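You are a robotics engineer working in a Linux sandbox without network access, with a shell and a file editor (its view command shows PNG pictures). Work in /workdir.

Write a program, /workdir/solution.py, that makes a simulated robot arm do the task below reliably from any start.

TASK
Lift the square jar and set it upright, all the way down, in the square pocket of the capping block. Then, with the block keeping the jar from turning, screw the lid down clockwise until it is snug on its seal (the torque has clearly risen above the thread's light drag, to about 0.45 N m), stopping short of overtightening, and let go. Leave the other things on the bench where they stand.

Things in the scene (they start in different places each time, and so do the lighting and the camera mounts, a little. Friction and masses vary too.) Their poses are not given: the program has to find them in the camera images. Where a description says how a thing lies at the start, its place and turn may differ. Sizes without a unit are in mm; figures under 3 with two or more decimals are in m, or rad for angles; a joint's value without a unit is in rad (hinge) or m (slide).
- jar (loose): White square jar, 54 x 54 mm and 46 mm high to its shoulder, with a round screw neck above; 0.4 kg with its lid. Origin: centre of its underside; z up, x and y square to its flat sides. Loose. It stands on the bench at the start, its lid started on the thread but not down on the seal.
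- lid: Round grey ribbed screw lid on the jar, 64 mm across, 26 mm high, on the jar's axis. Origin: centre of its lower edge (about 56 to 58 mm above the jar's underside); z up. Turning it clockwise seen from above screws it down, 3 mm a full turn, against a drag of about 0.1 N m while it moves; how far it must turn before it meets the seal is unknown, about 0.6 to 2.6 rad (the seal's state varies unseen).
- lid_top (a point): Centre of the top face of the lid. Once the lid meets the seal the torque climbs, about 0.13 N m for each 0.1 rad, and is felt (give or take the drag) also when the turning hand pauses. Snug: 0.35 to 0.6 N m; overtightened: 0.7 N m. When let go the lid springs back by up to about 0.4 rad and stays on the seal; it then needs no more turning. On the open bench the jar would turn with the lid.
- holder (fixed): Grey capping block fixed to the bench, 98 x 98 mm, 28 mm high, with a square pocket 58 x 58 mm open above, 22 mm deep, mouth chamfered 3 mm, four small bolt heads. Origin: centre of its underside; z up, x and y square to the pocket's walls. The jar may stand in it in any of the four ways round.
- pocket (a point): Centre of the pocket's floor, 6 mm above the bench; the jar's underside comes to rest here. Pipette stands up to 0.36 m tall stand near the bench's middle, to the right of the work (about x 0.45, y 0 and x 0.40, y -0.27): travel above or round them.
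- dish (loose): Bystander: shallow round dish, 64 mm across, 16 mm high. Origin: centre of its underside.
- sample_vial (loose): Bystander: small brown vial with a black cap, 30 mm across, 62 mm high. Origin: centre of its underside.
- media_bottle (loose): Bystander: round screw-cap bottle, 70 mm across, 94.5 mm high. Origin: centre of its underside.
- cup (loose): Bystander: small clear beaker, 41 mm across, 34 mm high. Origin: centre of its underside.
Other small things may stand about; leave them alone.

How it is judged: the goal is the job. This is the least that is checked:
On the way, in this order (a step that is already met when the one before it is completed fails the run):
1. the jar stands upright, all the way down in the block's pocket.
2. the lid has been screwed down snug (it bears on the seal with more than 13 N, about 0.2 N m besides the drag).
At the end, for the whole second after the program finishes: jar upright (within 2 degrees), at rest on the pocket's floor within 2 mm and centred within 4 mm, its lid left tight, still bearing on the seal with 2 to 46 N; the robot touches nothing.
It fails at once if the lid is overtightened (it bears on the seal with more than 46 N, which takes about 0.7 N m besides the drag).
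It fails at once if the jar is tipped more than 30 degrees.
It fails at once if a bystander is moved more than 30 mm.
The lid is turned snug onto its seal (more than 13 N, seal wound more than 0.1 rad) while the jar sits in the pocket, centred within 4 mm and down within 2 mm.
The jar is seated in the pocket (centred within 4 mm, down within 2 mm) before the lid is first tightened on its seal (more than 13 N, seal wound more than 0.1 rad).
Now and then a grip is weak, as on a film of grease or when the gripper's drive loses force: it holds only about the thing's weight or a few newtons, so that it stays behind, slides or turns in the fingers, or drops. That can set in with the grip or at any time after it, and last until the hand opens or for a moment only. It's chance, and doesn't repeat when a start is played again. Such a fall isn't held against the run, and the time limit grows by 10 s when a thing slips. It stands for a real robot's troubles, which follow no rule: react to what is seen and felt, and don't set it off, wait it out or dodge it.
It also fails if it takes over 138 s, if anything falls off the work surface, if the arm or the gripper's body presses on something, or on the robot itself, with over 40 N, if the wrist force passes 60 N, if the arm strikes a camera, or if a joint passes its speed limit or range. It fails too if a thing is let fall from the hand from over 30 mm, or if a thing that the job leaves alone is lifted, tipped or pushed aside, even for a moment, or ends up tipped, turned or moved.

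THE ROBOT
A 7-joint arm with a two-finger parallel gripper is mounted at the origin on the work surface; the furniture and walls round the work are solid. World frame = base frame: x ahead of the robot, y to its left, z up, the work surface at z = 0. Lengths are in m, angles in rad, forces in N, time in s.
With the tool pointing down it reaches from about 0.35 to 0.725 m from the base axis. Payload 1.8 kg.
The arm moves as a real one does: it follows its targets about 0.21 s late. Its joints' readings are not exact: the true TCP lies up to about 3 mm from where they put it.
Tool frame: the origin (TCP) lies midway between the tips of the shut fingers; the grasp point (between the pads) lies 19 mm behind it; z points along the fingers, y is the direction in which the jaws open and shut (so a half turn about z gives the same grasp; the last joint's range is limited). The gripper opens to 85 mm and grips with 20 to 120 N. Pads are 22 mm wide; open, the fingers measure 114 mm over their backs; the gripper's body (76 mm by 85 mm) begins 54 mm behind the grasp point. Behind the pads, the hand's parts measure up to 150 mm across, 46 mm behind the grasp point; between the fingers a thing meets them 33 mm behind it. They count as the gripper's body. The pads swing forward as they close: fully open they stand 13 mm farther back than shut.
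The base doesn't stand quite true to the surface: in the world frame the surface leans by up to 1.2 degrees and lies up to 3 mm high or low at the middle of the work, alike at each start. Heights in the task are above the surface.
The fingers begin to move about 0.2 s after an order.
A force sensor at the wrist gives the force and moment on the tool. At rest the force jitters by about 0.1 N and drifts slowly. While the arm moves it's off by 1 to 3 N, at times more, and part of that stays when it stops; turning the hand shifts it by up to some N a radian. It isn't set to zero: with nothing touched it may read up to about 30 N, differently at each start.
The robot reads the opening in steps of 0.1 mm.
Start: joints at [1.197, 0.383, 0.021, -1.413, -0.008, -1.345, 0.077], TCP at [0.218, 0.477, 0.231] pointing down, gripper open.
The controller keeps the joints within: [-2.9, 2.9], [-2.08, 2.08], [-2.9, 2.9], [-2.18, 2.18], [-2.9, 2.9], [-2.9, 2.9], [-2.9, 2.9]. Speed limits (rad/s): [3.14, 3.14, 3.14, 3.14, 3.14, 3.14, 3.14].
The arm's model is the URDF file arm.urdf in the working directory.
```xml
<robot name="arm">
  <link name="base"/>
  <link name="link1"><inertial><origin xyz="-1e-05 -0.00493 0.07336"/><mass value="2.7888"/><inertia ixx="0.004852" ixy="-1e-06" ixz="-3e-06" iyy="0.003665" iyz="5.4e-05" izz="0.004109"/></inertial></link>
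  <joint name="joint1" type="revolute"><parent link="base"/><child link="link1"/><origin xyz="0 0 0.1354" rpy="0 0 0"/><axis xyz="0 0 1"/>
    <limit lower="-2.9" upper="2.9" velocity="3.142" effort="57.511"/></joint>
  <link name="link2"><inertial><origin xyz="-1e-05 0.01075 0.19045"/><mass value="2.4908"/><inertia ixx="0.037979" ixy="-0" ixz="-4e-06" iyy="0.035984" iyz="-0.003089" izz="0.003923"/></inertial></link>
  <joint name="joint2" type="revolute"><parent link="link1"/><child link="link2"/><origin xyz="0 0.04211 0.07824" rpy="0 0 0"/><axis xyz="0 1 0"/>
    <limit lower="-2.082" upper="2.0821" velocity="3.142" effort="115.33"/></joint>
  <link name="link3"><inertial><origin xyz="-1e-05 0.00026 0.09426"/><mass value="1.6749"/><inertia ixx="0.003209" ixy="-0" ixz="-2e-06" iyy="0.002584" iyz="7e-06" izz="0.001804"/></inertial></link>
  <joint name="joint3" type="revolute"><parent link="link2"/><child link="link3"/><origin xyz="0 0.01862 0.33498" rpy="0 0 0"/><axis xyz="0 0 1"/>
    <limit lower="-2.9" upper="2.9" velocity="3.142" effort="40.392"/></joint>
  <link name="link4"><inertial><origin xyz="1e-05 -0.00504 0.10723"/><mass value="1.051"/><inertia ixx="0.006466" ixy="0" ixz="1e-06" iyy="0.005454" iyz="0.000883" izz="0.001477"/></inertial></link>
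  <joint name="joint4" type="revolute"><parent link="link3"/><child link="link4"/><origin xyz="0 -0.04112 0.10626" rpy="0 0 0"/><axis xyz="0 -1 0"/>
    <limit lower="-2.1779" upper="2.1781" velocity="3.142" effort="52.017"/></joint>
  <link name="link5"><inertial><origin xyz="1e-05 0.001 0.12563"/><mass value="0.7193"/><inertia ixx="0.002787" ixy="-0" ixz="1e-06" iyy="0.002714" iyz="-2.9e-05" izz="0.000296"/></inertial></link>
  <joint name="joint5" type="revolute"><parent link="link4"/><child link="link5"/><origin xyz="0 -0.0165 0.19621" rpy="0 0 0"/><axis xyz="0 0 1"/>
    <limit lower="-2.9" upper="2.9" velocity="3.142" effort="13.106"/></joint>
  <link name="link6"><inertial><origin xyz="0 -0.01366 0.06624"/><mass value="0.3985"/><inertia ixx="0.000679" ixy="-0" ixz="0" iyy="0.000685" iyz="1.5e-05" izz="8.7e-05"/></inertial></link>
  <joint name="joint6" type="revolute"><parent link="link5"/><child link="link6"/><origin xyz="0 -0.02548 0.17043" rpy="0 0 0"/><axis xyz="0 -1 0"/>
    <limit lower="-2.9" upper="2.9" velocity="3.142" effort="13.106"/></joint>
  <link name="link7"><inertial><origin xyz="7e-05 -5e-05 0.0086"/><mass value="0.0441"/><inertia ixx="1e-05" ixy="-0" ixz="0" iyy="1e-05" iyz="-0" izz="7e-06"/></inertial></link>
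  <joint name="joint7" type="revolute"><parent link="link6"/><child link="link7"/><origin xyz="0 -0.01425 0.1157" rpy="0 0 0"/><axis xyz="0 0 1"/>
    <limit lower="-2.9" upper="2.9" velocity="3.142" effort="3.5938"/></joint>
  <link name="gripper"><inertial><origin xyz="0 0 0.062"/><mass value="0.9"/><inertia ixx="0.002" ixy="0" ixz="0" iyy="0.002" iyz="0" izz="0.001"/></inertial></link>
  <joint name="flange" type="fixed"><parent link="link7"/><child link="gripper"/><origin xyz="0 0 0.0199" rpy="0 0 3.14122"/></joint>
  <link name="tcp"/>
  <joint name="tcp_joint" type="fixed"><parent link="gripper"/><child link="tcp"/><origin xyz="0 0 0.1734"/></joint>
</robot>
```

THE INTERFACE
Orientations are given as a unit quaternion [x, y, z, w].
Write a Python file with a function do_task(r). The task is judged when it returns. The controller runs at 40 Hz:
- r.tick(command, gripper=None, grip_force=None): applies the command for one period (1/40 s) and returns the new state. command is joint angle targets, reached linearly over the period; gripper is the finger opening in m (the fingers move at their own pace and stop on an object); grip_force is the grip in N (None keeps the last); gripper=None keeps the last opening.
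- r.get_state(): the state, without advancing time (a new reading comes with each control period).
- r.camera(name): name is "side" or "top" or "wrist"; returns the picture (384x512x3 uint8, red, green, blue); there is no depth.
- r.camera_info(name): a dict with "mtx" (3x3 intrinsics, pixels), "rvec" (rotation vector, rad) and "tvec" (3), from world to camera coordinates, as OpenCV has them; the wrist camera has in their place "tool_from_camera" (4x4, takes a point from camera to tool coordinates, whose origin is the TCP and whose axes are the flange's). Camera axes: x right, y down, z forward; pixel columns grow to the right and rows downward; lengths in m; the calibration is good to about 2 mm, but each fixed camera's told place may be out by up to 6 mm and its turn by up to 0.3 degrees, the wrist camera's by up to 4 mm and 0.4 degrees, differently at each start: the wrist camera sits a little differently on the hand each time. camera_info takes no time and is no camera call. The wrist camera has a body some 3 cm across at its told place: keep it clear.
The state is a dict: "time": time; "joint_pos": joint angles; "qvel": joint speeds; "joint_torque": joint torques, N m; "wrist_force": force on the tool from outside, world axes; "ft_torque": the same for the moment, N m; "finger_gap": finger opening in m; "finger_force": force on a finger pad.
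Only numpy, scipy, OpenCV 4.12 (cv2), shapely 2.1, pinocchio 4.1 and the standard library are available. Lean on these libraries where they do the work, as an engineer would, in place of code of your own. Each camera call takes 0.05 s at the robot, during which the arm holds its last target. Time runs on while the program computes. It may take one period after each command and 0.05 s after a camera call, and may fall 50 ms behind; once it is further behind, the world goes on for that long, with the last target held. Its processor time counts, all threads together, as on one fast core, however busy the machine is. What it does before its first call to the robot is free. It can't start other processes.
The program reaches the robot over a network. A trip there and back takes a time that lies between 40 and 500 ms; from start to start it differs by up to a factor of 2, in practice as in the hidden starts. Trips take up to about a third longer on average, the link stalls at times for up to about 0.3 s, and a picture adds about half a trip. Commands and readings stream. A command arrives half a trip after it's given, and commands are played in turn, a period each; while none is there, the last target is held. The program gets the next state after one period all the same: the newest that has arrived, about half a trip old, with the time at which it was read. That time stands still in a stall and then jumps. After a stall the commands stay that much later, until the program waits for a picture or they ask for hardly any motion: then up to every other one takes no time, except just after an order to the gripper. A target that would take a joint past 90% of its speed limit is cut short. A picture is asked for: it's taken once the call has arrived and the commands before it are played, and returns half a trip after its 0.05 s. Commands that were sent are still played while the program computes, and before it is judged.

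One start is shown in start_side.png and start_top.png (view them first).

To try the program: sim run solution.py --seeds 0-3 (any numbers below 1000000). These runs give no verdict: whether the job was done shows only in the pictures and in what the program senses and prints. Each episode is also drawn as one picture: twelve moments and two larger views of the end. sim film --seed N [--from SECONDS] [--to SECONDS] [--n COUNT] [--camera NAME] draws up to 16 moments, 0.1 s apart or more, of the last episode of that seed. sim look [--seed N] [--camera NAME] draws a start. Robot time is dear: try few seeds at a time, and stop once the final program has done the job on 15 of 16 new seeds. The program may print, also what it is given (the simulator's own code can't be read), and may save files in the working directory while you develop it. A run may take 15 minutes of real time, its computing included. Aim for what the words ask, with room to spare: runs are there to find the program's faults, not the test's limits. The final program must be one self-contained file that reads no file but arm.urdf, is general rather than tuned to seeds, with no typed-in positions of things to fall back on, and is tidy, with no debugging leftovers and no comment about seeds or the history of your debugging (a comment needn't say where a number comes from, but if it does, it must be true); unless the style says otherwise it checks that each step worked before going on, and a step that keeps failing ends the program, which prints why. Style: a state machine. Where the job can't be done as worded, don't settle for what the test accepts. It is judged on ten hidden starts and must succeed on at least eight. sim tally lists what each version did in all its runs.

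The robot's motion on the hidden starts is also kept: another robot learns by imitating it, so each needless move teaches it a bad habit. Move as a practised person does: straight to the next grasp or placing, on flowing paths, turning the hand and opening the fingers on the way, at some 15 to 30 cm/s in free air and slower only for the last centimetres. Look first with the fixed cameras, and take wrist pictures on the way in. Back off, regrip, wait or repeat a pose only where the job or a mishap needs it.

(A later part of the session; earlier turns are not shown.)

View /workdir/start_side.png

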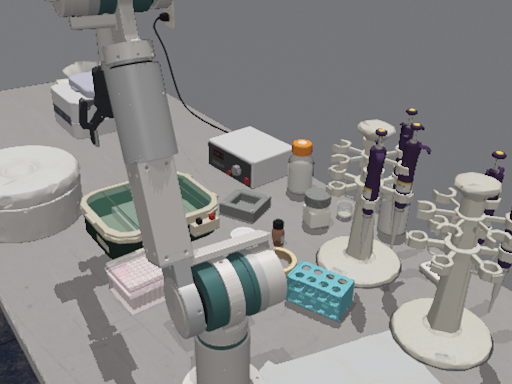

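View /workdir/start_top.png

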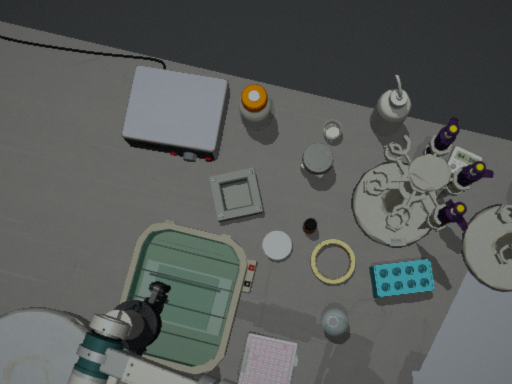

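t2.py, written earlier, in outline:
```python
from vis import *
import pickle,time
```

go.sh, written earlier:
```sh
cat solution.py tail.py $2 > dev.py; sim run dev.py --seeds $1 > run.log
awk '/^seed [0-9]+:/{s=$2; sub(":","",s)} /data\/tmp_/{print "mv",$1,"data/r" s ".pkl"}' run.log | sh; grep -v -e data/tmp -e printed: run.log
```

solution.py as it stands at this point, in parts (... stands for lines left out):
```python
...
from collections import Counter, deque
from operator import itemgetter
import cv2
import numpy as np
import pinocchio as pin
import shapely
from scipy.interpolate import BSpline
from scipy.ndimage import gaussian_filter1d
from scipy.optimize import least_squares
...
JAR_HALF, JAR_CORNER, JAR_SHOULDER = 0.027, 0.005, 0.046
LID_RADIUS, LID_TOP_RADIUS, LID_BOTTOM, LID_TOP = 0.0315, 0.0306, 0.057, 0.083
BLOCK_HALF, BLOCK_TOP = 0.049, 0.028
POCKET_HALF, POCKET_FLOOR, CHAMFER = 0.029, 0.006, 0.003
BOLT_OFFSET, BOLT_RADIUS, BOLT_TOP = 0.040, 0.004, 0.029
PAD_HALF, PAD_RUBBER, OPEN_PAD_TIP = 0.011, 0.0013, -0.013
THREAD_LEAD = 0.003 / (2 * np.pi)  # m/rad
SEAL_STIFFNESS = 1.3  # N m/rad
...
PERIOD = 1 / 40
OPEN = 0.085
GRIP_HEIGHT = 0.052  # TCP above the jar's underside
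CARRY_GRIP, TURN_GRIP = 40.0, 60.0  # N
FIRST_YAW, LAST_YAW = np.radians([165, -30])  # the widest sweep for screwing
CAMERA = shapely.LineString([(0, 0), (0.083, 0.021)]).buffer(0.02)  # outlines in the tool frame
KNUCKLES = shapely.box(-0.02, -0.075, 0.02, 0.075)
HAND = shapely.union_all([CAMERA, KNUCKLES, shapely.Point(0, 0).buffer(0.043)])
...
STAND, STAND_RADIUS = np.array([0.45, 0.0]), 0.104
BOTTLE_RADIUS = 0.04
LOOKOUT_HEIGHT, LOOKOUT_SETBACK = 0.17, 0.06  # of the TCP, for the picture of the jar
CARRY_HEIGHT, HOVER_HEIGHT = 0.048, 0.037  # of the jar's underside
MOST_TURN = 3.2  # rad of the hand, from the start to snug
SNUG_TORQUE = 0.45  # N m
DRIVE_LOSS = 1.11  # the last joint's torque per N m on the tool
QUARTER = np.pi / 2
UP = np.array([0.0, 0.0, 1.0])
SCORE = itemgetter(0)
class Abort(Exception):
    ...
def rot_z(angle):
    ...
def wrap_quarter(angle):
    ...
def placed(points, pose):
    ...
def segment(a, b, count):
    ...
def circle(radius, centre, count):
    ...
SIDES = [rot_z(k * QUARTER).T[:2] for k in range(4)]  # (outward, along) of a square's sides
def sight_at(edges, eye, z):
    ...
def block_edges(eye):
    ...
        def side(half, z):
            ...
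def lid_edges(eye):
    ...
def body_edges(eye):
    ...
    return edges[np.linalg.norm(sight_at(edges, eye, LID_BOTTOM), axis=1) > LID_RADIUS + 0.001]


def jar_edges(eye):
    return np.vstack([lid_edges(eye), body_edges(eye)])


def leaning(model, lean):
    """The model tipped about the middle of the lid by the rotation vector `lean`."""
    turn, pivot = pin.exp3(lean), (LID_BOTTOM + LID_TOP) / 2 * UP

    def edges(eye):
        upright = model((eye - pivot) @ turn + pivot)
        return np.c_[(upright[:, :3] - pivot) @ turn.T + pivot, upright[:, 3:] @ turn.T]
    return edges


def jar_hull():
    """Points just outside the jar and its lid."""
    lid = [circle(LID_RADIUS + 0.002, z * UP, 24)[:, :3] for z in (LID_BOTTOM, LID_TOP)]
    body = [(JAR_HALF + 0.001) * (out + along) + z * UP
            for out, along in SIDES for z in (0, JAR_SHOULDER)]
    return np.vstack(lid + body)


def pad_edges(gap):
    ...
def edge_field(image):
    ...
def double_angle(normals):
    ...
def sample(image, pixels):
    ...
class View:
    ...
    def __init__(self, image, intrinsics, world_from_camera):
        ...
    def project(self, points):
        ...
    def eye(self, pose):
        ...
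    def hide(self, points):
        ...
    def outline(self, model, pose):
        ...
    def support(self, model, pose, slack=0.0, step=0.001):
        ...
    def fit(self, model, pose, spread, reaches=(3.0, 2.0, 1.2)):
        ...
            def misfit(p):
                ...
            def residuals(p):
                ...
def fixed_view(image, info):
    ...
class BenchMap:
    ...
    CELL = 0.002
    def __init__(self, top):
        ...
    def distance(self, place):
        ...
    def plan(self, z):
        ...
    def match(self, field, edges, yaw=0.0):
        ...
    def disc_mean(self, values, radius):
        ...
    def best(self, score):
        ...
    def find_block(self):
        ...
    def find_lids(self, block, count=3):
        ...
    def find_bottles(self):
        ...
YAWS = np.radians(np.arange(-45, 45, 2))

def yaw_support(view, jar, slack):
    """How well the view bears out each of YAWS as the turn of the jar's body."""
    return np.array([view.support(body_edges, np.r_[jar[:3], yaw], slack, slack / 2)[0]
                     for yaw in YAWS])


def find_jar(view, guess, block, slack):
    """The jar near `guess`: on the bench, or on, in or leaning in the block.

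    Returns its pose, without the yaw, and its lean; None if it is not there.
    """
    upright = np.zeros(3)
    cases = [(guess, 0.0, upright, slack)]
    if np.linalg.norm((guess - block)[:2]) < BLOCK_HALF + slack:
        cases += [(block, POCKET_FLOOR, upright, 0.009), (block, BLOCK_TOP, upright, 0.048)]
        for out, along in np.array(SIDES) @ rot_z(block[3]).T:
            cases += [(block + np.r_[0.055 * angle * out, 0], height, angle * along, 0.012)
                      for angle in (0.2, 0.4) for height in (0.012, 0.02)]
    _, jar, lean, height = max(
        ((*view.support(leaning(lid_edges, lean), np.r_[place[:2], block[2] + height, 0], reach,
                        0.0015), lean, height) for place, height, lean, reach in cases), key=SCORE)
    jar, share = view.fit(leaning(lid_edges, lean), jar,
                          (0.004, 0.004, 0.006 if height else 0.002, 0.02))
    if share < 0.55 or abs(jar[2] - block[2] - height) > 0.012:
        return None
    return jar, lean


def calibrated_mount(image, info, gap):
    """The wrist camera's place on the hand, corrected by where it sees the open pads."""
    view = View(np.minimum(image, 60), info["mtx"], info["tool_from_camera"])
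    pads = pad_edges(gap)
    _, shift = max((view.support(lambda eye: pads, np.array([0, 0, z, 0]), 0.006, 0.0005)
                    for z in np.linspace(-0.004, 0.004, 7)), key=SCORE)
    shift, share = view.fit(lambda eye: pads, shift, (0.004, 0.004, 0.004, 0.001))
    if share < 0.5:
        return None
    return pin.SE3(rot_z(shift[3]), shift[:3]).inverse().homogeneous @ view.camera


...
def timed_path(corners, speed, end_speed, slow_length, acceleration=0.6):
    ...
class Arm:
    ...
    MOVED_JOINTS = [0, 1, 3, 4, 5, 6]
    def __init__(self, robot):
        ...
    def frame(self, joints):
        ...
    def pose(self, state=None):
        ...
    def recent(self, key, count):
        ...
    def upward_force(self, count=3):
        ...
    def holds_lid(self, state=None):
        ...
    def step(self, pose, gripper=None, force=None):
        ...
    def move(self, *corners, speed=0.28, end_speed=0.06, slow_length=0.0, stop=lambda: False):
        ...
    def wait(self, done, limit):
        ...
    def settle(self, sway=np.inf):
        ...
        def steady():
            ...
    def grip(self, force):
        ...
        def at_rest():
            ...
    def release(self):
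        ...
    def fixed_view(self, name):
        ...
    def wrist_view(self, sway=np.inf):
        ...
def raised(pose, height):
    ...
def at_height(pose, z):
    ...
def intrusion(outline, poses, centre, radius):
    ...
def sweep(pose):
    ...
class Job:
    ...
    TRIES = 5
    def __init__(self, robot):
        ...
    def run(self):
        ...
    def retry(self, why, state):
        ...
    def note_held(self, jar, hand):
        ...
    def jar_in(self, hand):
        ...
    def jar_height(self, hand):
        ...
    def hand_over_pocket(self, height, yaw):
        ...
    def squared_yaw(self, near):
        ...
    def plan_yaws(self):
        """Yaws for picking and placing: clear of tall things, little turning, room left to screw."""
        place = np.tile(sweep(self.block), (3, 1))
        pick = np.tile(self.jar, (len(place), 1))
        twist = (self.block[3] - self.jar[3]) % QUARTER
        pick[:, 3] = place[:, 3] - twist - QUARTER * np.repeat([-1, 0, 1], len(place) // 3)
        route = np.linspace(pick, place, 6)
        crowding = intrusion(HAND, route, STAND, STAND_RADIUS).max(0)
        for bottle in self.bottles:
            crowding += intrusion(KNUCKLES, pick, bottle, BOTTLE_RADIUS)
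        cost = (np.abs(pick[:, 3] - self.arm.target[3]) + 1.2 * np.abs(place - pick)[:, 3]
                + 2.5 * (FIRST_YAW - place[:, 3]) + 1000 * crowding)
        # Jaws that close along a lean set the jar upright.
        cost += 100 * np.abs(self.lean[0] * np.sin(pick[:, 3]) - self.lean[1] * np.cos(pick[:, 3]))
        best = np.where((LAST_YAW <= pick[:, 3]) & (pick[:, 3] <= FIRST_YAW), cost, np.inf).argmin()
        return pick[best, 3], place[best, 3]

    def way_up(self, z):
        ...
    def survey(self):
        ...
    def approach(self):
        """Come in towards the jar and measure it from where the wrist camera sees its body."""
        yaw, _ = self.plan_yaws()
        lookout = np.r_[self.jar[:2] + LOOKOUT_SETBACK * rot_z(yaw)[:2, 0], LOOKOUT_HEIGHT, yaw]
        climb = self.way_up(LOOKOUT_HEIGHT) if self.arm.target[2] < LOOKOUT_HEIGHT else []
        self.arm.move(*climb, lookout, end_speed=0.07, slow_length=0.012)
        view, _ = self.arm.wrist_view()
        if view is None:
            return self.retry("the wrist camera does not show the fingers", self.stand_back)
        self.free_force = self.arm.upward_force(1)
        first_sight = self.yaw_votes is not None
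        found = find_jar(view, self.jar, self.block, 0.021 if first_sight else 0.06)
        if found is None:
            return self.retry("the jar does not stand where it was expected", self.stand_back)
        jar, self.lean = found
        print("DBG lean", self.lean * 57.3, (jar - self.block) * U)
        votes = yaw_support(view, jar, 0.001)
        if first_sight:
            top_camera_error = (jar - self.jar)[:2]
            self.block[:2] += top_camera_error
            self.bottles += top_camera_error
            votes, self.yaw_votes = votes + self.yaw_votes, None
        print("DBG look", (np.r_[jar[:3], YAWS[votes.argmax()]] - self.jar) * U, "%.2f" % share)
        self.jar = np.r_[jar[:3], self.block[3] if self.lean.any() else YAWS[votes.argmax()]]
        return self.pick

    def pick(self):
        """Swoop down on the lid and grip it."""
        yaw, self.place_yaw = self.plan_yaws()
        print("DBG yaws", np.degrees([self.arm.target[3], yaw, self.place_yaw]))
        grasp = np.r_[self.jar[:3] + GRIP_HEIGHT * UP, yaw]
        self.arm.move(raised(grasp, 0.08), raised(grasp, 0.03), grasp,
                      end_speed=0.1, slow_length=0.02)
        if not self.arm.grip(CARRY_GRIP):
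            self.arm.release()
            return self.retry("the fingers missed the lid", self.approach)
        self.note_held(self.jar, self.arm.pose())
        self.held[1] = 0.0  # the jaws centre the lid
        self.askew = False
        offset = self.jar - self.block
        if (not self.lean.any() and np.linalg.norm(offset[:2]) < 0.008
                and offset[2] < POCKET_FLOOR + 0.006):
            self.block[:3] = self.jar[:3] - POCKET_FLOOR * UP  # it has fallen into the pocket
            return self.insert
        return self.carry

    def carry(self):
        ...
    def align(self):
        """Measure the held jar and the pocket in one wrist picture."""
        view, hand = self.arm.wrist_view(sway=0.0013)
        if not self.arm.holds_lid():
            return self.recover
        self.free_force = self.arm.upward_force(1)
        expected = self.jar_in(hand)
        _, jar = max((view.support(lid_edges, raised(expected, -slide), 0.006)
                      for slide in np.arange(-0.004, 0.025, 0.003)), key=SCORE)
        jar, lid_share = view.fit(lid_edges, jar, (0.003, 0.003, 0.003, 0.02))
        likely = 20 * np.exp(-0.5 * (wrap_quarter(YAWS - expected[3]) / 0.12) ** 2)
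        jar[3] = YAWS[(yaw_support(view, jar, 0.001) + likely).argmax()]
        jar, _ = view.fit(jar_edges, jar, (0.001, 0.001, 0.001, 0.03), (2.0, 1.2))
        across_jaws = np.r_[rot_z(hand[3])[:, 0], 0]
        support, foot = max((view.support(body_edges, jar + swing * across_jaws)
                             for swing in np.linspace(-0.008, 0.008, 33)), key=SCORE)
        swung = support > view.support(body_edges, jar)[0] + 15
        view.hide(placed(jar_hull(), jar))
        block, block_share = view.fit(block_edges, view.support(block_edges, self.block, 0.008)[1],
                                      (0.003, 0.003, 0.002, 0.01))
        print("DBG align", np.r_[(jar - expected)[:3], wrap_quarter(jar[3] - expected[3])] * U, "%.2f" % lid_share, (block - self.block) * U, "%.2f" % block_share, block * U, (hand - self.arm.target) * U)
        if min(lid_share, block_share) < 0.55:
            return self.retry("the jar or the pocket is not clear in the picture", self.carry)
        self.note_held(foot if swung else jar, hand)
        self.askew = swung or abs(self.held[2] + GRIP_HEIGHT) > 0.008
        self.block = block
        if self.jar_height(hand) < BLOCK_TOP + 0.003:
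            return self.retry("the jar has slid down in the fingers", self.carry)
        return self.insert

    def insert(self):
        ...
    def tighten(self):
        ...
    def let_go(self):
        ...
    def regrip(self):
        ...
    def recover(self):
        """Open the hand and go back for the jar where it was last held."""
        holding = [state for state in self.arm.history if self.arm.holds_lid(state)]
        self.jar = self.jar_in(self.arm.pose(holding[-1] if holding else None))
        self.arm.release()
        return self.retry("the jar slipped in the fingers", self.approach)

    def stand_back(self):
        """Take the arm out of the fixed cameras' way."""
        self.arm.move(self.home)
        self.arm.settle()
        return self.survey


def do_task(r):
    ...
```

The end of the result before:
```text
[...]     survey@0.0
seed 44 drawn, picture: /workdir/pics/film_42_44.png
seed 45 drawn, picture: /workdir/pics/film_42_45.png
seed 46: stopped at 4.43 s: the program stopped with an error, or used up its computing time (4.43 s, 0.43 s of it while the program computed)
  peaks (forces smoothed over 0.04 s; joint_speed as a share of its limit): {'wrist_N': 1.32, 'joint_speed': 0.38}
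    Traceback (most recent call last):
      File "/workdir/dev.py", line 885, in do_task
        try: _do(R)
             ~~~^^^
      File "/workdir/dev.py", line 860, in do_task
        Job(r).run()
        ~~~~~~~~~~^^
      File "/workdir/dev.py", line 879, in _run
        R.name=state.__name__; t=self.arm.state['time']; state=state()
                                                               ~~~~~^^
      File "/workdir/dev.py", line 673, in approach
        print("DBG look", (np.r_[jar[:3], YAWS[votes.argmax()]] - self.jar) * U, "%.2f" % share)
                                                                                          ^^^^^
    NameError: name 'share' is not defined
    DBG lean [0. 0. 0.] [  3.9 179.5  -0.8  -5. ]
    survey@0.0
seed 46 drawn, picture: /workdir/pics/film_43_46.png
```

```bash
cd /workdir; sed -i '/DBG look/d' solution.py
t(){ echo "STATE,AT,LEN='$2',$3,$4" | cat - inj.py > inj1.py; bash go.sh $1 inj1.py | grep -v -e "[12] run" -e axis -e lids; }
t 44,45 align 14 12; t 46 align 4 16
```

```text
seed 44: ran (29.38 s, 0.57 s of it while the program computed)
  peaks (forces smoothed over 0.04 s; joint_speed as a share of its limit): {'wrist_N': 12.31, 'joint_speed': 0.44}
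    DBG lean [0. 0. 0.] [-59.4  94.5  -0.6 -18.8]
    DBG yaws [135.2 139.2 165. ]
    INJECT align 14
    11.7 s: the jar slipped in the fingers
    DBG lean [0. 0. 0.] [ -2.6   3.    2.7 -18.8]
    DBG yaws [162.1 163.2 159. ]
    DBG seat 5.9 [0.3 0.9 2.8 0.1] [   0.1    0.   -52.9 -140.4]
    Done: the jar is seated and its lid was tightened to 0.45 N m
    survey@0.0 approach@0.0 pick@4.7 carry@7.0 align@8.6 recover@10.5 approach@11.7 pick@13.9 insert@16.2 tighten@16.9 let_go@25.8
seed 45: ran (27.07 s, 0.69 s of it while the program computed)
  peaks (forces smoothed over 0.04 s; joint_speed as a share of its limit): {'wrist_N': 35.08, 'joint_speed': 0.53}
    DBG lean [0. 0. 0.] [-46.8 164.9   0.4 -12.6]
    DBG yaws [107.4 103.4 165. ]
    INJECT align 14
    DBG align [-1.9  0.1 -2.3 -1. ] 0.84 [-2.1  2.1 -0.5 -0.1] 0.87 [529.6 176.3  -0.4  12.5] [0.4 0.9 0.7 0.2]
    11.1 s: the jar slipped in the fingers
    DBG lean [0. 0. 0.] [ -1.3   0.1   4.  -12.5]
    DBG yaws [164.5 163.5 165. ]
    DBG seat 5.9 [ 0.3  0.7  2.8 -0. ] [   0.1    0.   -52.9 -152.5]
    Done: the jar is seated and its lid was tightened to 0.46 N m
    survey@0.0 approach@0.0 pick@4.1 carry@6.4 align@8.2 insert@9.3 recover@10.0 approach@11.1 pick@13.3 insert@15.5 tighten@16.2 let_go@23.6
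seed 44 drawn, picture: /workdir/pics/film_45_44.png
seed 45 drawn, picture: /workdir/pics/film_45_45.png
seed 46: ran (20.85 s, 0.86 s of it while the program computed)
  peaks (forces smoothed over 0.04 s; joint_speed as a share of its limit): {'wrist_N': 8.9, 'joint_speed': 0.5}
    DBG lean [0. 0. 0.] [  3.9 179.5  -0.8  -5. ]
    DBG yaws [111. 105. 165.]
    INJECT align 4
    DBG align [  2.1  -1.1 -19.7   1.9] 0.50 [ 0.5 -2.9 -0.6 -1.2] 0.78 [483.4 180.1  -0.6   3.8] [ 2.7 -6.3  1.5 -0.7]
    9.7 s: the jar or the pocket is not clear in the picture
    DBG align [  2.8   0.3 -21.7   4.8] 0.44 [-0.1 -1.3 -0.9 -0.4] 0.83 [482.9 181.8  -0.9   4.5] [ 2.  -1.6  2.6  0.2]
    12.2 s: the jar or the pocket is not clear in the picture
    DBG align [  3.2   0.1 -22.3   9. ] 0.43 [-0.1 -1.3 -0.9 -0.5] 0.84 [482.9 181.7  -0.9   4.5] [ 1.1 -0.5  2.8  0.1]
    14.1 s: the jar or the pocket is not clear in the picture
    DBG align [  2.3   0.3 -20.9   8. ] 0.45 [-0.1 -1.3 -0.8 -0.5] 0.86 [482.8 181.8  -0.8   4.5] [ 0.7  2.2  3.3 -0. ]
    16.7 s: the jar or the pocket is not clear in the picture
    DBG align [  2.1   0.8 -21.    5. ] 0.47 [-0.1 -1.2 -0.6 -0.4] 0.89 [482.8 181.9  -0.6   4.5] [0.7 2.2 3.3 0.4]
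    19.3 s: the jar or the pocket is not clear in the picture
    Stopped: the jar or the pocket is not clear in the picture, 5 times
    survey@0.0 approach@0.0 pick@4.2 carry@6.3 align@8.2 carry@9.7 align@10.3 carry@12.2 align@13.1 carry@14.1 align@14.8 carry@16.7
seed 46 drawn, picture: /workdir/pics/film_46_46.png
```

```bash
cd /workdir; python3 - <<'E'
s=open('solution.py').read()
def rep(a,b):
    global s
    assert a in s,a
    s=s.replace(a,b)
rep('''        if min(lid_share, block_share) < 0.55:
            return self.retry("the jar or the pocket is not clear in the picture", self.carry)
''','''        if lid_share < 0.58:
            return self.recover
        if block_share < 0.55:
            return self.retry("the pocket is not clear in the picture", self.carry)
''')
rep('''        self.arm.release()
        return self.retry("the jar slipped in''','''        if self.arm.holds_lid():
            self.arm.release()
        else:
            self.arm.step(self.arm.target, OPEN)
        return self.retry("the jar slipped in''')
open('solution.py','w').write(s)
E
t(){ echo "STATE,AT,LEN='$2',$3,$4" | cat - inj.py > inj1.py; bash go.sh $1 inj1.py | grep -v -e "[12] run" -e axis -e lids; }
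t 46,47 align 4 16
```

```text
seed 46: ran (24.67 s, 2.31 s of it while the program computed)
  peaks (forces smoothed over 0.04 s; joint_speed as a share of its limit): {'wrist_N': 6.46, 'joint_speed': 0.52}
    DBG lean [0. 0. 0.] [  3.9 179.6  -0.8  -5. ]
    DBG yaws [111. 105. 165.]
    INJECT align 4
    DBG align [  2.   -1.1 -19.6   2.3] 0.46 [ 0.4 -2.9 -0.6 -1.2] 0.78 [483.4 180.1  -0.6   3.8] [ 2.6 -6.3  1.5 -0.7]
    10.4 s: the jar slipped in the fingers
    12.7 s: the jar does not stand where it was expected
    15.4 s: the fixed cameras show no upright jar
    15.4 s: the fixed cameras show no upright jar
    15.4 s: the fixed cameras show no upright jar
    15.4 s: the fixed cameras show no upright jar
    15.4 s: the fixed cameras show no upright jar
    Stopped: the fixed cameras show no upright jar, 5 times
    survey@0.0 approach@0.0 pick@4.2 carry@6.3 align@8.2 recover@9.7 approach@10.4 stand_back@12.7 survey@15.4 survey@15.4 survey@15.4 survey@15.4
seed 47: ran (29.21 s, 0.58 s of it while the program computed)
  peaks (forces smoothed over 0.04 s; joint_speed as a share of its limit): {'wrist_N': 14.39, 'joint_speed': 0.47}
    DBG lean [0. 0. 0.] [-61.3 181.5   2.2  15.9]
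    DBG yaws [109.9 111.9 165. ]
    INJECT align 4
    10.7 s: the jar slipped in the fingers
    DBG lean [0. 0. 0.] [-3.   3.   5.8 15.9]
    DBG yaws [162.1 164.9 162. ]
    DBG seat 6.0 [0.1 0.  2.9 0.1] [   0.7    0.   -52.9 -178. ]
    Done: the jar is seated and its lid was tightened to 0.46 N m
    survey@0.0 approach@0.0 pick@4.5 carry@7.1 align@9.0 recover@10.7 approach@10.7 pick@13.0 insert@15.3 tighten@16.2 let_go@25.4
seed 46 drawn, picture: /workdir/pics/film_48_46.png
seed 47 drawn, picture: /workdir/pics/film_48_47.png
```

```bash
cd /workdir; cat > t9.py <<'E'
import pickle,probe2
from solution import *
from t2 import draw,U
np.set_printoptions(precision=1)
log,pics,ev=pickle.load(open('data/r46.pkl','rb')); e=[e for e in ev if e['name']=='approach'][1]
_,im,i,st,_=pics[e['npic']-1]; v=View(im,i['mtx'],probe2.fk(st['joint_pos'])@e['mount']); b=e['block']; R=[]
for az in np.arange(8)*np.pi/4:
  out,al=rot_z(b[3]+az).T[:2]
  for a in (.1,.2,.3,.4,.5):
    for h in (.006,.012,.018,.024):
        s,j=v.support(leaning(lid_edges,a*al),b+[0,0,h,0],.045,.0015); R.append((s,az,a,j,a*al))
R.sort(key=SCORE,reverse=True)
for r in R[:5]: print('%.0f %.0f %.1f'%(r[0],r[1]*57.3,r[2]),(r[3]-b)*U,v.fit(leaning(lid_edges,r[4]),r[3],(.004,.004,.006,.02))[1])
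cv2.imwrite('pics/a.png',np.hstack([pics[3][1],im,draw(v,leaning(lid_edges,R[0][4]),R[0][3]*[1,1,1,0])[:384]])[...,::-1])
E
python3 t9.py
```

View /workdir/pics/a.png

```text
56 225 0.5 [-18.  15.   6.   0.] 0.456
52 225 0.5 [-19.5  16.5  12.    0. ] 0.592
49 225 0.4 [-18.  15.   6.   0.] 0.472
46 0 0.2 [-18.   19.5  12.    0. ] 0.4603174603174603
46 45 0.1 [-12.   19.5   6.    0. ] 0.416
```

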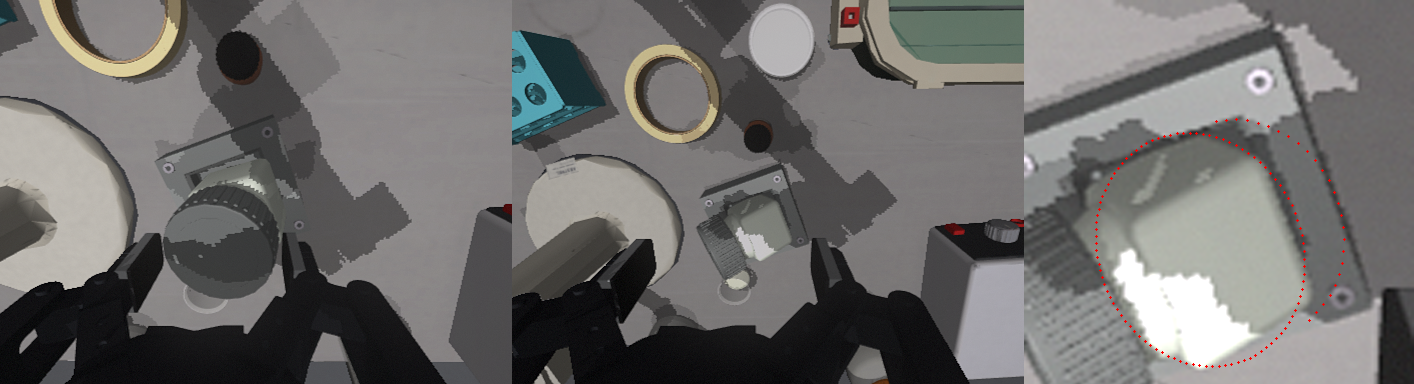

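```bash
cd /workdir; sed -i 's/if share < 0.55 or abs(jar/if share < 0.62 or abs(jar/' solution.py
cat > inj2.py <<'E'
_ins=Job.insert
def insert(self):
    if hasattr(self,'once'): return _ins(self)
    self.once=1; d=.0035*rot_z(self.block[3])[:,1]; self.block[:3]+=d; _ins(self); self.block[:3]-=d; print('INJECT edge release'); return self.recover
Job.insert=insert
E
bash go.sh 48,49 inj2.py | grep -v -e axis -e lids
```

```text
seed 48: ran (25.27 s, 0.67 s of it while the program computed)
  peaks (forces smoothed over 0.04 s; joint_speed as a share of its limit): {'wrist_N': 12.49, 'joint_speed': 0.56}
    DBG lean [0. 0. 0.] [-76.3 114.1  -1.5  -7.6]
    DBG yaws [ 98.4  98.4 165. ]
    DBG align [ 1.  -0.4  0.  -2.4] 0.80 [-0.1 -2.5 -1.3 -0. ] 0.93 [573.  198.6  -1.3   7.6] [0.5 1.5 0.8 0.2]
    DBG seat 4.7 [ 0.7 -0.3  2.6  0. ] [  -0.7    0.1  -52.9 -159.8]
    INJECT edge release
    12.2 s: the jar slipped in the fingers
    DBG lean [0. 0. 0.] [ 0.9  2.8  4.1 -7.6]
    DBG yaws [162.  163.4 162. ]
    DBG seat 6.0 [0.2 0.7 2.7 0.1] [   0.4    0.   -52.8 -154.5]
    Done: the jar is seated and its lid was tightened to 0.44 N m
    survey@0.0 approach@0.0 pick@3.9 carry@6.0 align@7.8 insert@8.8 recover@11.7 approach@12.2 pick@14.4 insert@16.6 tighten@17.2 let_go@22.1
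seed 49: ran (24.94 s, 2.23 s of it while the program computed)
  peaks (forces smoothed over 0.04 s; joint_speed as a share of its limit): {'wrist_N': 21.16, 'joint_speed': 0.5}
    DBG lean [0. 0. 0.] [-68.6 159.    0.2  -4.6]
    DBG yaws [109.4 109.4 165. ]
    DBG align [ 1.6 -0.7 -1.1 -0.2] 0.77 [ 2.  -2.7 -1.   0.2] 0.89 [531.1 195.5  -1.    4.8] [-0.3  0.7  0.   0.1]
    DBG seat 26.7 [ 1.1 -1.1  8.2  0. ] [  -1.     0.3  -54.  -160.7]
    10.4 s: the jar caught in the pocket's mouth
    INJECT edge release
    11.1 s: the jar slipped in the fingers
    13.3 s: the jar does not stand where it was expected
    16.1 s: the fixed cameras show no upright jar
    16.1 s: the fixed cameras show no upright jar
    16.1 s: the fixed cameras show no upright jar
    16.1 s: the fixed cameras show no upright jar
    16.1 s: the fixed cameras show no upright jar
    Stopped: the fixed cameras show no upright jar, 5 times
    survey@0.0 approach@0.0 pick@4.1 carry@6.3 align@8.1 insert@9.3 recover@10.4 approach@11.1 stand_back@13.3 survey@16.1 survey@16.1 survey@16.1 survey@16.1
seed 48 drawn, picture: /workdir/pics/film_50_48.png
seed 49 drawn, picture: /workdir/pics/film_50_49.png
2 run
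```

```bash
cd /workdir; sed -i 's/r46/r49/' t9.py; python3 t9.py
```

View /workdir/pics/a.png

```text
58 225 0.5 [-18.  21.   6.   0.] 0.5555555555555556
53 315 0.3 [-34.5  27.   24.    0. ] 0.4523809523809524
53 225 0.4 [-18.  21.   6.   0.] 0.592
51 225 0.3 [-19.5  19.5   6.    0. ] 0.5725806451612904
51 270 0.2 [-24.  21.   6.   0.] 0.528
```

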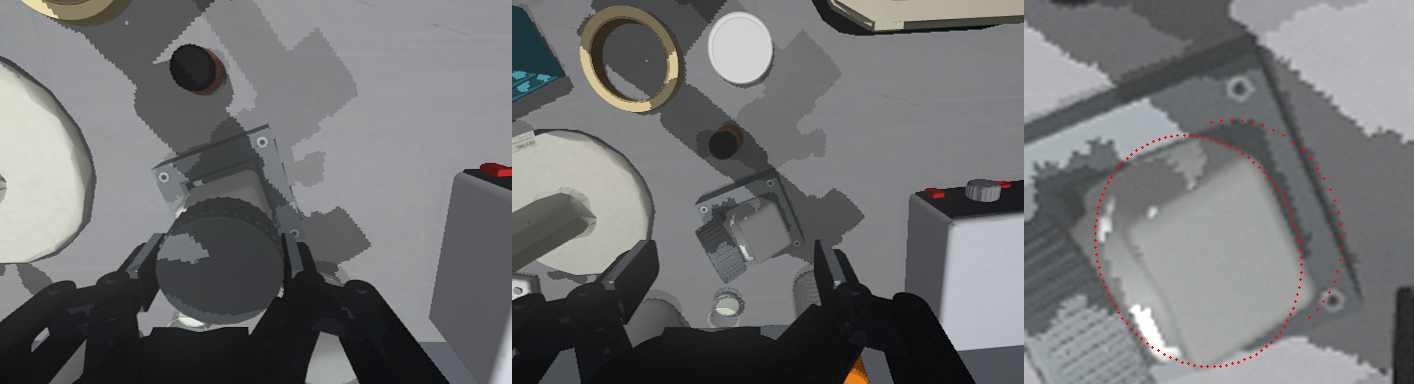

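```bash
cd /workdir; python3 - <<'E'
s=open('solution.py').read()
def rep(a,b):
    global s
    assert a in s,a
    s=s.replace(a,b)
s=''.join(l for l in s.splitlines(True) if 'DBG' not in l)
s=s[:s.index("def leaning(")]+s[s.index("def jar_hull("):]
s=s[:s.index("def find_jar(")]+'''def find_jar(view, guess, block, slack):
    """The place of the upright jar near `guess`, on the bench or on or in the block; else None."""
    cases = [(guess, 0.0, slack)]
    if np.linalg.norm((guess - block)[:2]) < BLOCK_HALF + slack:
        cases += [(block, POCKET_FLOOR, 0.009), (block, BLOCK_TOP, 0.048)]
    _, jar, height = max(
        ((*view.support(lid_edges, np.r_[place[:2], block[2] + height, 0], reach, 0.0015), height)
         for place, height, reach in cases), key=SCORE)
    jar, share = view.fit(lid_edges, jar, (0.004, 0.004, 0.006 if height else 0.002, 0.02))
    return jar if share > 0.62 and abs(jar[2] - block[2] - height) < 0.012 else None


'''+s[s.index("def calibrated_mount("):]
rep("found = find_jar(","jar = find_jar(")
rep("if found is None","if jar is None")
rep("        jar, self.lean = found\n","")
rep("self.block[3] if self.lean.any() else YAWS","YAWS")
rep('''        if (not self.lean.any() and np.linalg.norm(offset[:2]) < 0.008
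                and offset[2] < POCKET_FLOOR + 0.006):''','''        if np.linalg.norm(offset[:2]) < 0.008 and offset[2] < POCKET_FLOOR + 0.006:''')
s=''.join(l for l in s.splitlines(True) if 'self.lean' not in l and 'along a lean' not in l)
rep('''        self.arm.move(self.home)
        self.arm.settle()
''','''        self.arm.move(self.home)
''')
open('solution.py','w').write(s)
E
grep -n lean solution.py; awk 'length>100{print FILENAME": "FNR}' solution.py; sed -n 1,60p solution.py; sed -n '/^class Arm/,$p' solution.py
```

```text
solution.py: 133
solution.py: 464
solution.py: 583
solution.py: 598
"""Set the square jar in the capping block's pocket and screw its lid down snug.

One grip on the lid serves for the whole job. The fixed cameras find the things, a wrist picture
on the way to the jar and one over the pocket refine them, and the seating and the tightening go
by feel. `Job` is the state machine.
"""
from collections import Counter, deque
from operator import itemgetter

import cv2
import numpy as np
import pinocchio as pin
import shapely
from scipy.interpolate import BSpline
from scipy.ndimage import gaussian_filter1d
from scipy.optimize import least_squares

cv2.setNumThreads(1)

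# Sizes of the things, m. A "pose" is (x, y, z, yaw) throughout.
JAR_HALF, JAR_CORNER, JAR_SHOULDER = 0.027, 0.005, 0.046
LID_RADIUS, LID_TOP_RADIUS, LID_BOTTOM, LID_TOP = 0.0315, 0.0306, 0.057, 0.083
BLOCK_HALF, BLOCK_TOP = 0.049, 0.028
POCKET_HALF, POCKET_FLOOR, CHAMFER = 0.029, 0.006, 0.003
BOLT_OFFSET, BOLT_RADIUS, BOLT_TOP = 0.040, 0.004, 0.029
PAD_HALF, PAD_RUBBER, OPEN_PAD_TIP = 0.011, 0.0013, -0.013
THREAD_LEAD = 0.003 / (2 * np.pi)  # m/rad
SEAL_STIFFNESS = 1.3  # N m/rad

# The hand. Its yaw is the heading of the tool's x axis, the side that the camera is on.
PERIOD = 1 / 40
OPEN = 0.085
GRIP_HEIGHT = 0.052  # TCP above the jar's underside
CARRY_GRIP, TURN_GRIP = 40.0, 60.0  # N
FIRST_YAW, LAST_YAW = np.radians([165, -30])  # the widest sweep for screwing
CAMERA = shapely.LineString([(0, 0), (0.083, 0.021)]).buffer(0.02)  # outlines in the tool frame
KNUCKLES = shapely.box(-0.02, -0.075, 0.02, 0.075)
HAND = shapely.union_all([CAMERA, KNUCKLES, shapely.Point(0, 0).buffer(0.043)])

# Circles to keep out of, margin included. The nearer pipette stand's arms are higher than the
# knuckles are while the jar is seated, so only the camera has to mind them during the screwing.
STAND, STAND_RADIUS = np.array([0.45, 0.0]), 0.104
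BOTTLE_RADIUS = 0.04

LOOKOUT_HEIGHT, LOOKOUT_SETBACK = 0.17, 0.06  # of the TCP, for the picture of the jar
CARRY_HEIGHT, HOVER_HEIGHT = 0.048, 0.037  # of the jar's underside
MOST_TURN = 3.2  # rad of the hand, from the start to snug
SNUG_TORQUE = 0.45  # N m
DRIVE_LOSS = 1.11  # the last joint's torque per N m on the tool

QUARTER = np.pi / 2
UP = np.array([0.0, 0.0, 1.0])
SCORE = itemgetter(0)


class Abort(Exception):
    """The job cannot go on; the message says why."""


def rot_z(angle):
class Arm:
    """Moves the downward-pointing hand and keeps the latest readings."""

    MOVED_JOINTS = [0, 1, 3, 4, 5, 6]

    def __init__(self, robot):
        self.robot = robot
        self.model = pin.buildModelFromUrdf("arm.urdf")
        self.data = self.model.createData()
        self.tcp = self.model.getFrameId("tcp")
        self.state = robot.get_state()
        self.history = deque([self.state], maxlen=80)
        self.joints = np.array(self.state["joint_pos"])
        self.target = self.pose()
        self.mount = None
        self.idle_torques = [0.1]  # the last joint's own friction, gathered in free air

    def frame(self, joints):
        pin.framesForwardKinematics(self.model, self.data, np.asarray(joints))
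        return self.data.oMf[self.tcp].homogeneous

    def pose(self, state=None):
        """The hand's measured pose, now or in an earlier state."""
        frame = self.frame((state or self.state)["joint_pos"])
        yaw = QUARTER + np.arctan2(-frame[0, 0], frame[1, 0])
        return np.r_[frame[:3, 3], yaw]

    def recent(self, key, count):
        return np.array([state[key] for state in list(self.history)[-count:]])

    def upward_force(self, count=3):
        return self.recent("wrist_force", count)[:, 2].mean()

    def holds_lid(self, state=None):
        return 0.060 < (state or self.state)["finger_gap"] < 0.071

    def step(self, pose, gripper=None, force=None):
        wanted = rot_z(pose[3]) @ np.diag([1.0, -1.0, -1.0])
        joints = self.joints.copy()
        for _ in range(3):
            frame = self.frame(joints)
            error = np.r_[pose[:3] - frame[:3, 3], pin.log3(wanted @ frame[:3, :3].T)]
            jacobian = pin.computeFrameJacobian(self.model, self.data, joints, self.tcp,
                                                pin.LOCAL_WORLD_ALIGNED)
            joints[self.MOVED_JOINTS] += np.linalg.solve(jacobian[:, self.MOVED_JOINTS], error)
        if np.any(np.abs(joints) > self.model.upperPositionLimit - 0.02):
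            raise Abort(f"the pose {np.round(pose, 3)} is out of reach")
        self.joints, self.target = joints, np.array(pose)
        self.state = self.robot.tick(joints, gripper, force)
        self.history.append(self.state)

    def move(self, *corners, speed=0.28, end_speed=0.06, slow_length=0.0, stop=lambda: False):
        """Flow along the corners; False if `stop` ended the move early."""
        for pose in timed_path([self.target, *corners], speed, end_speed, slow_length):
            self.step(pose)
            rate = self.state["qvel"][6]
            if abs(rate) > 0.1:
                self.idle_torques.append(np.sign(rate) * self.state["joint_torque"][6])
            if stop():
                return False
        return True

    def wait(self, done, limit):
        for _ in range(round(limit / PERIOD)):
            if done():
                return True
            self.step(self.target)
        return done()

    def settle(self, sway=np.inf):
        """Before a picture, let the lagging arm arrive and its sideways swing die down to `sway`."""
        def steady():
            places = [self.pose(state)[:2] for state in list(self.history)[-7:]]
            return np.abs(places - self.target[:2]).max() < sway
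        self.wait(lambda: False, 0.4)
        self.wait(steady, 0.8)

    def grip(self, force):
        """Close the fingers; True if they come to rest on the lid."""
        def at_rest():
            gaps = self.recent("finger_gap", 4)
            return (gaps[-1] < 0.072 and np.ptp(gaps) < 0.0003
                    and np.ptp(self.recent("time", 4)) > 0.05)
        self.step(self.target, 0.0, force)
        return self.wait(at_rest, 3.0) and self.holds_lid()

    def release(self):
        self.step(self.target, OPEN)
        if not self.wait(lambda: self.state["finger_gap"] > 0.072, 3.0):
            raise Abort("the fingers do not open")

    def fixed_view(self, name):
        return fixed_view(self.robot.camera(name), self.robot.camera_info(name))

    def wrist_view(self, sway=np.inf):
        """A wrist picture with the hand masked out, and the hand's pose when it was taken."""
        self.settle(sway)
        image, info = self.robot.camera("wrist"), self.robot.camera_info("wrist")
        self.state = self.robot.get_state()
        self.history.append(self.state)
        if self.mount is None:
            self.mount = calibrated_mount(image, info, self.state["finger_gap"])
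        if self.mount is None:
            return None, self.pose()
        view = View(image, info["mtx"], self.frame(self.state["joint_pos"]) @ self.mount)
        black = cv2.erode((image.max(2) < 25).astype(np.uint8), np.ones((5, 5)))
        view.hidden |= cv2.dilate(black, np.ones((11, 11)))
        return view, self.pose()


# --------------------------------------------------------------------------
# The job
# --------------------------------------------------------------------------

def raised(pose, height):
    return pose + (0, 0, height, 0)


def at_height(pose, z):
    return np.r_[pose[:2], z, pose[3]]


def intrusion(outline, poses, centre, radius):
    """How far the outline reaches into the circle at each of the hand's poses."""
    dx, dy = np.moveaxis(centre - poses[..., :2], -1, 0)
    cos, sin = np.cos(poses[..., 3]), np.sin(poses[..., 3])
    in_tool = shapely.points(np.stack([cos * dx + sin * dy, sin * dx - cos * dy], -1))
    return np.maximum(radius - shapely.distance(outline, in_tool), 0)


def sweep(pose):
    """The pose at every yaw that the hand may take."""
    return np.linspace(np.r_[pose[:3], FIRST_YAW], np.r_[pose[:3], LAST_YAW], 66)


class Job:
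    """State machine: each state does a step, checks it and returns the next state.

    survey > approach > pick > carry > align > insert > tighten > let_go;
    stand_back, recover and regrip are entered only after a setback.
    """

    TRIES = 5

    def __init__(self, robot):
        self.arm = Arm(robot)
        self.home = self.arm.target.copy()
        self.block = self.jar = self.bottles = None
        self.yaw_votes = None  # from the fixed cameras, until the wrist camera has seen the jar
        self.held = None  # the jar's pose relative to the hand's
        self.askew = False  # whether the jar has slid or swung in the fingers
        self.place_yaw = FIRST_YAW
        self.free_force = 0.0  # the wrist's upward force with nothing bearing on the hand
        self.turn_left = MOST_TURN
        self.setbacks = Counter()

    def run(self):
        state = self.survey
        while state:
            state = state()

    def retry(self, why, state):
        print(f"{self.arm.state['time']:.1f} s: {why}")
        self.setbacks[why] += 1
        if self.setbacks[why] >= self.TRIES:
            raise Abort(f"{why}, {self.TRIES} times")
        return state

    # Geometry

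    def note_held(self, jar, hand):
        self.held = np.r_[(jar - hand)[:3] @ rot_z(hand[3]), jar[3] - hand[3]]

    def jar_in(self, hand):
        return np.r_[placed(self.held[:3], hand), hand[3] + self.held[3]]

    def jar_height(self, hand):
        return self.jar_in(hand)[2] - self.block[2]

    def hand_over_pocket(self, height, yaw):
        """The hand's pose that has the held jar on the pocket's axis, `height` above the bench."""
        return np.r_[self.block[:3] + height * UP - rot_z(yaw) @ self.held[:3], yaw]

    def squared_yaw(self, near):
        """The hand's yaw nearest to `near` that has the held jar square with the pocket."""
        yaw = near + wrap_quarter(self.block[3] - self.held[3] - near)
        return yaw if yaw < FIRST_YAW + 0.2 else yaw - QUARTER

    def plan_yaws(self):
        """Yaws for picking and placing: clear of tall things, little turning, room left to screw."""
        place = np.tile(sweep(self.block), (3, 1))
        pick = np.tile(self.jar, (len(place), 1))
        twist = (self.block[3] - self.jar[3]) % QUARTER
        pick[:, 3] = place[:, 3] - twist - QUARTER * np.repeat([-1, 0, 1], len(place) // 3)
        route = np.linspace(pick, place, 6)
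        crowding = intrusion(HAND, route, STAND, STAND_RADIUS).max(0)
        for bottle in self.bottles:
            crowding += intrusion(KNUCKLES, pick, bottle, BOTTLE_RADIUS)
        cost = (np.abs(pick[:, 3] - self.arm.target[3]) + 1.2 * np.abs(place - pick)[:, 3]
                + 2.5 * (FIRST_YAW - place[:, 3]) + 1000 * crowding)
        best = np.where((LAST_YAW <= pick[:, 3]) & (pick[:, 3] <= FIRST_YAW), cost, np.inf).argmin()
        return pick[best, 3], place[best, 3]

    def way_up(self, z):
        """Corners that take the open hand up to z, turning first if it is under the stand's arms."""
        here, poses = self.arm.target, sweep(self.arm.target)
        if not intrusion(HAND, here, STAND, STAND_RADIUS):
            return [at_height(here, z)]
        cost = 1000 * intrusion(HAND, poses, STAND, STAND_RADIUS) + np.abs(poses[:, 3] - here[3])
        clear = poses[cost.argmin()]
        return [clear, raised(clear, 0.015), at_height(clear, z)]

    # States

    def survey(self):
        """Find the block, the jar and the bottle with the fixed cameras."""
        top, side = self.arm.fixed_view("top"), self.arm.fixed_view("side")
        bench = BenchMap(top)
        self.block, self.bottles = bench.find_block(), bench.find_bottles()
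        disparity = side.support(block_edges, self.block, 0.024, 0.002)[1] - self.block
        sightings = []
        for score, jar in bench.find_lids(self.block):
            support, from_side = side.support(lid_edges, jar + disparity, 0.008, 0.002)
            votes = yaw_support(side, from_side, 0.003)
            sightings.append((score + (support + votes.max()) / 200, jar, votes))
        score, jar, votes = max(sightings, key=SCORE)
        if score < 0.9:
            return self.retry("the fixed cameras show no upright jar", self.survey)
        self.jar, _ = top.fit(lid_edges, jar, (0.004, 0.004, 1e-4, 1e-3), (1.5, 1.0))
        self.yaw_votes = votes + yaw_support(top, self.jar, 0.001) / 2
        self.jar[3] = YAWS[self.yaw_votes.argmax()]
        return self.approach

    def approach(self):
        """Come in towards the jar and measure it from where the wrist camera sees its body."""
        yaw, _ = self.plan_yaws()
        lookout = np.r_[self.jar[:2] + LOOKOUT_SETBACK * rot_z(yaw)[:2, 0], LOOKOUT_HEIGHT, yaw]
        climb = self.way_up(LOOKOUT_HEIGHT) if self.arm.target[2] < LOOKOUT_HEIGHT else []
        self.arm.move(*climb, lookout, end_speed=0.07, slow_length=0.012)
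        view, _ = self.arm.wrist_view()
        if view is None:
            return self.retry("the wrist camera does not show the fingers", self.stand_back)
        self.free_force = self.arm.upward_force(1)
        first_sight = self.yaw_votes is not None
        jar = find_jar(view, self.jar, self.block, 0.021 if first_sight else 0.06)
        if jar is None:
            return self.retry("the jar does not stand where it was expected", self.stand_back)
        votes = yaw_support(view, jar, 0.001)
        if first_sight:
            top_camera_error = (jar - self.jar)[:2]
            self.block[:2] += top_camera_error
            self.bottles += top_camera_error
            votes, self.yaw_votes = votes + self.yaw_votes, None
        self.jar = np.r_[jar[:3], YAWS[votes.argmax()]]
        return self.pick

    def pick(self):
        """Swoop down on the lid and grip it."""
        yaw, self.place_yaw = self.plan_yaws()
        grasp = np.r_[self.jar[:3] + GRIP_HEIGHT * UP, yaw]
        self.arm.move(raised(grasp, 0.08), raised(grasp, 0.03), grasp,
                      end_speed=0.1, slow_length=0.02)
        if not self.arm.grip(CARRY_GRIP):
            self.arm.release()
            return self.retry("the fingers missed the lid", self.approach)
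        self.note_held(self.jar, self.arm.pose())
        self.held[1] = 0.0  # the jaws centre the lid
        self.askew = False
        offset = self.jar - self.block
        if np.linalg.norm(offset[:2]) < 0.008 and offset[2] < POCKET_FLOOR + 0.006:
            self.block[:3] = self.jar[:3] - POCKET_FLOOR * UP  # it has fallen into the pocket
            return self.insert
        return self.carry

    def carry(self):
        """Lift the jar and bring it, squared up, down to just over the pocket."""
        start = self.arm.target
        hover = self.hand_over_pocket(HOVER_HEIGHT, self.squared_yaw(self.place_yaw))
        level = hover[2] + CARRY_HEIGHT - HOVER_HEIGHT
        across = [at_height(start + share * (hover - start), level) for share in (0, 0.3, 0.7, 1)]
        if not self.arm.move(*across, raised(hover, 0.005), hover, end_speed=0.05,
                             slow_length=0.015, stop=lambda: not self.arm.holds_lid()):
            return self.recover
        return self.align

    def align(self):
        """Measure the held jar and the pocket in one wrist picture."""
        view, hand = self.arm.wrist_view(sway=0.0013)
        if not self.arm.holds_lid():
            return self.recover
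        self.free_force = self.arm.upward_force(1)
        expected = self.jar_in(hand)
        _, jar = max((view.support(lid_edges, raised(expected, -slide), 0.006)
                      for slide in np.arange(-0.004, 0.025, 0.003)), key=SCORE)
        jar, lid_share = view.fit(lid_edges, jar, (0.003, 0.003, 0.003, 0.02))
        likely = 20 * np.exp(-0.5 * (wrap_quarter(YAWS - expected[3]) / 0.12) ** 2)
        jar[3] = YAWS[(yaw_support(view, jar, 0.001) + likely).argmax()]
        jar, _ = view.fit(jar_edges, jar, (0.001, 0.001, 0.001, 0.03), (2.0, 1.2))
        across_jaws = np.r_[rot_z(hand[3])[:, 0], 0]
        support, foot = max((view.support(body_edges, jar + swing * across_jaws)
                             for swing in np.linspace(-0.008, 0.008, 33)), key=SCORE)
        swung = support > view.support(body_edges, jar)[0] + 15
        view.hide(placed(jar_hull(), jar))
        block, block_share = view.fit(block_edges, view.support(block_edges, self.block, 0.008)[1],
                                      (0.003, 0.003, 0.002, 0.01))
        if lid_share < 0.58:
            return self.recover
        if block_share < 0.55:
            return self.retry("the pocket is not clear in the picture", self.carry)
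        self.note_held(foot if swung else jar, hand)
        self.askew = swung or abs(self.held[2] + GRIP_HEIGHT) > 0.008
        self.block = block
        if self.jar_height(hand) < BLOCK_TOP + 0.003:
            return self.retry("the jar has slid down in the fingers", self.carry)
        return self.insert

    def insert(self):
        """Lower the jar until the pocket's floor bears it.

        Readings come late, so the target never goes far below the next level that could stop the
        jar: first the foot of the chamfer, then the floor.
        """
        arm, mouth = self.arm, BLOCK_TOP - CHAMFER
        height, yaw, rate = self.jar_height(arm.target), arm.target[3], 0.0
        if height > mouth:
            yaw = self.squared_yaw(yaw)
        astray = arm.target - self.hand_over_pocket(height, yaw)
        for tick in range(round(10 / PERIOD)):
            reached = self.jar_height(arm.pose())
            if not arm.holds_lid() or reached < POCKET_FLOOR - 0.005:
                break
            if tick > 3 and arm.upward_force() - self.free_force > 7:
                if reached < POCKET_FLOOR + 0.004:
                    return self.regrip if self.askew else self.tighten
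                return self.retry("the jar caught in the pocket's mouth", self.carry)
            if reached > mouth - 0.003:
                goal = mouth - 0.007
            else:
                goal = min(POCKET_FLOOR, reached) - 0.003
            lined_up = np.exp(-np.linalg.norm(astray * (1, 1, 1, JAR_HALF)) / 0.002)
            rate = np.clip((height - goal) / 0.25, 0, min(rate + 0.15 * PERIOD, 0.04 * lined_up))
            height -= rate * PERIOD
            astray -= np.clip(astray / 0.12, -1.0, 1.0) * PERIOD
            arm.step(self.hand_over_pocket(height, yaw) + astray)
        return self.recover

    def tighten(self):
        """Turn the lid clockwise until it is snug.

        The torque is the last joint's, since the wrist sensor's zero shifts as the hand turns. The
        target leads the measured yaw by no more than the seal would need to become snug, so a late
        reading cannot overtighten it. The hand gives way sideways and presses lightly down.
        """
        arm = self.arm
        friction = np.median(arm.idle_torques)
        poses = sweep(arm.target)
        last_yaw = poses[intrusion(CAMERA, poses, STAND, STAND_RADIUS) == 0, 3].min(initial=QUARTER)
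        yaw, rate, began = arm.target[3], 0.0, arm.pose()[3]
        height = seated = self.jar_height(arm.pose())
        axis = self.block[:2].copy()
        last_drag, seal_met = began, -np.inf  # the yaws at which these were felt
        arm.step(arm.target, 0.0, TURN_GRIP)
        for _ in range(round(25 / PERIOD)):
            hand = arm.pose()
            torque = (arm.recent("joint_torque", 3)[:, 6].mean() - friction) / DRIVE_LOSS
            if torque > SNUG_TORQUE - 0.06:  # the turn still under way makes up the rest
                return self.let_go
            if torque > 0.06:
                last_drag = hand[3]
            if torque > 0.22:
                seal_met = max(seal_met, hand[3])
            slipping = (last_drag - hand[3] > 0.4 or seal_met - hand[3] > 0.7
                        or arm.recent("finger_force", 10).max() < 15)
            if slipping or hand[3] < last_yaw + 0.02:
                break
            lead = (SNUG_TORQUE + 0.04 - max(torque, 0.13)) / SEAL_STIFFNESS
            room = yaw - max(hand[3] - lead, last_yaw)
            rate = np.clip(room / 0.12, 0, min(rate + 1.5 * PERIOD, 0.6))
            yaw -= rate * PERIOD
            ease = np.clip(0.0002 * (arm.upward_force() - self.free_force - 7), -0.001, 0.002)
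            height = max(height + (ease - THREAD_LEAD * rate) * PERIOD, seated - 0.003)
            give = 1.5 * PERIOD * (self.jar_in(hand) - self.block)[:2]
            self.block[:2] = np.clip(self.block[:2] + give, axis - 0.004, axis + 0.004)
            arm.step(self.hand_over_pocket(height, yaw))
        self.turn_left -= began - last_drag
        if np.isfinite(seal_met):
            self.turn_left = 0.8
        elif self.turn_left < 0:  # the fingers must have slid unfelt
            self.turn_left = MOST_TURN
        return self.retry("the fingers slip on the lid" if slipping
                          else "the lid is not yet snug at the end of the sweep", self.regrip)

    def let_go(self):
        """Open, check by the wrist sensor how much torque the lid had, and withdraw."""
        arm = self.arm
        arm.release()
        arm.wait(lambda: arm.state["finger_gap"] > 0.08, 0.5)
        twist = gaussian_filter1d(arm.recent("ft_torque", 60)[:, 2], 1.0, mode="nearest")
        torque = twist.max() - twist[-1]
        if torque < 0.33:
            self.turn_left = 0.8
            return self.retry("the wrist sensor does not confirm a snug lid", self.regrip)
        arm.move(*self.way_up(arm.target[2] + 0.06))
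        print(f"Done: the jar is seated and its lid was tightened to {torque:.2f} N m")
        return None

    def regrip(self):
        """Take a fresh hold of the seated jar's lid, turned back as far as the rest may need."""
        arm = self.arm
        arm.release()
        yaw = min(LAST_YAW + self.turn_left + 0.4, FIRST_YAW)
        self.held = np.array([0.0, 0.0, -GRIP_HEIGHT, 0.0])
        arm.move(self.hand_over_pocket(POCKET_FLOOR, max(yaw, arm.target[3])))
        self.free_force = arm.upward_force(6)
        if arm.grip(TURN_GRIP):
            return self.tighten
        arm.release()
        self.jar = raised(self.block, POCKET_FLOOR)
        return self.retry("the fingers missed the lid", self.approach)

    def recover(self):
        """Open the hand and go back for the jar where it was last held."""
        holding = [state for state in self.arm.history if self.arm.holds_lid(state)]
        self.jar = self.jar_in(self.arm.pose(holding[-1] if holding else None))
        if self.arm.holds_lid():
            self.arm.release()
        else:
            self.arm.step(self.arm.target, OPEN)
        return self.retry("the jar slipped in the fingers", self.approach)

    def stand_back(self):
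        """Take the arm out of the fixed cameras' way."""
        self.arm.move(self.home)
        return self.survey


def do_task(r):
    try:
        Job(r).run()
    except Abort as why:
        print(f"Stopped: {why}")
```

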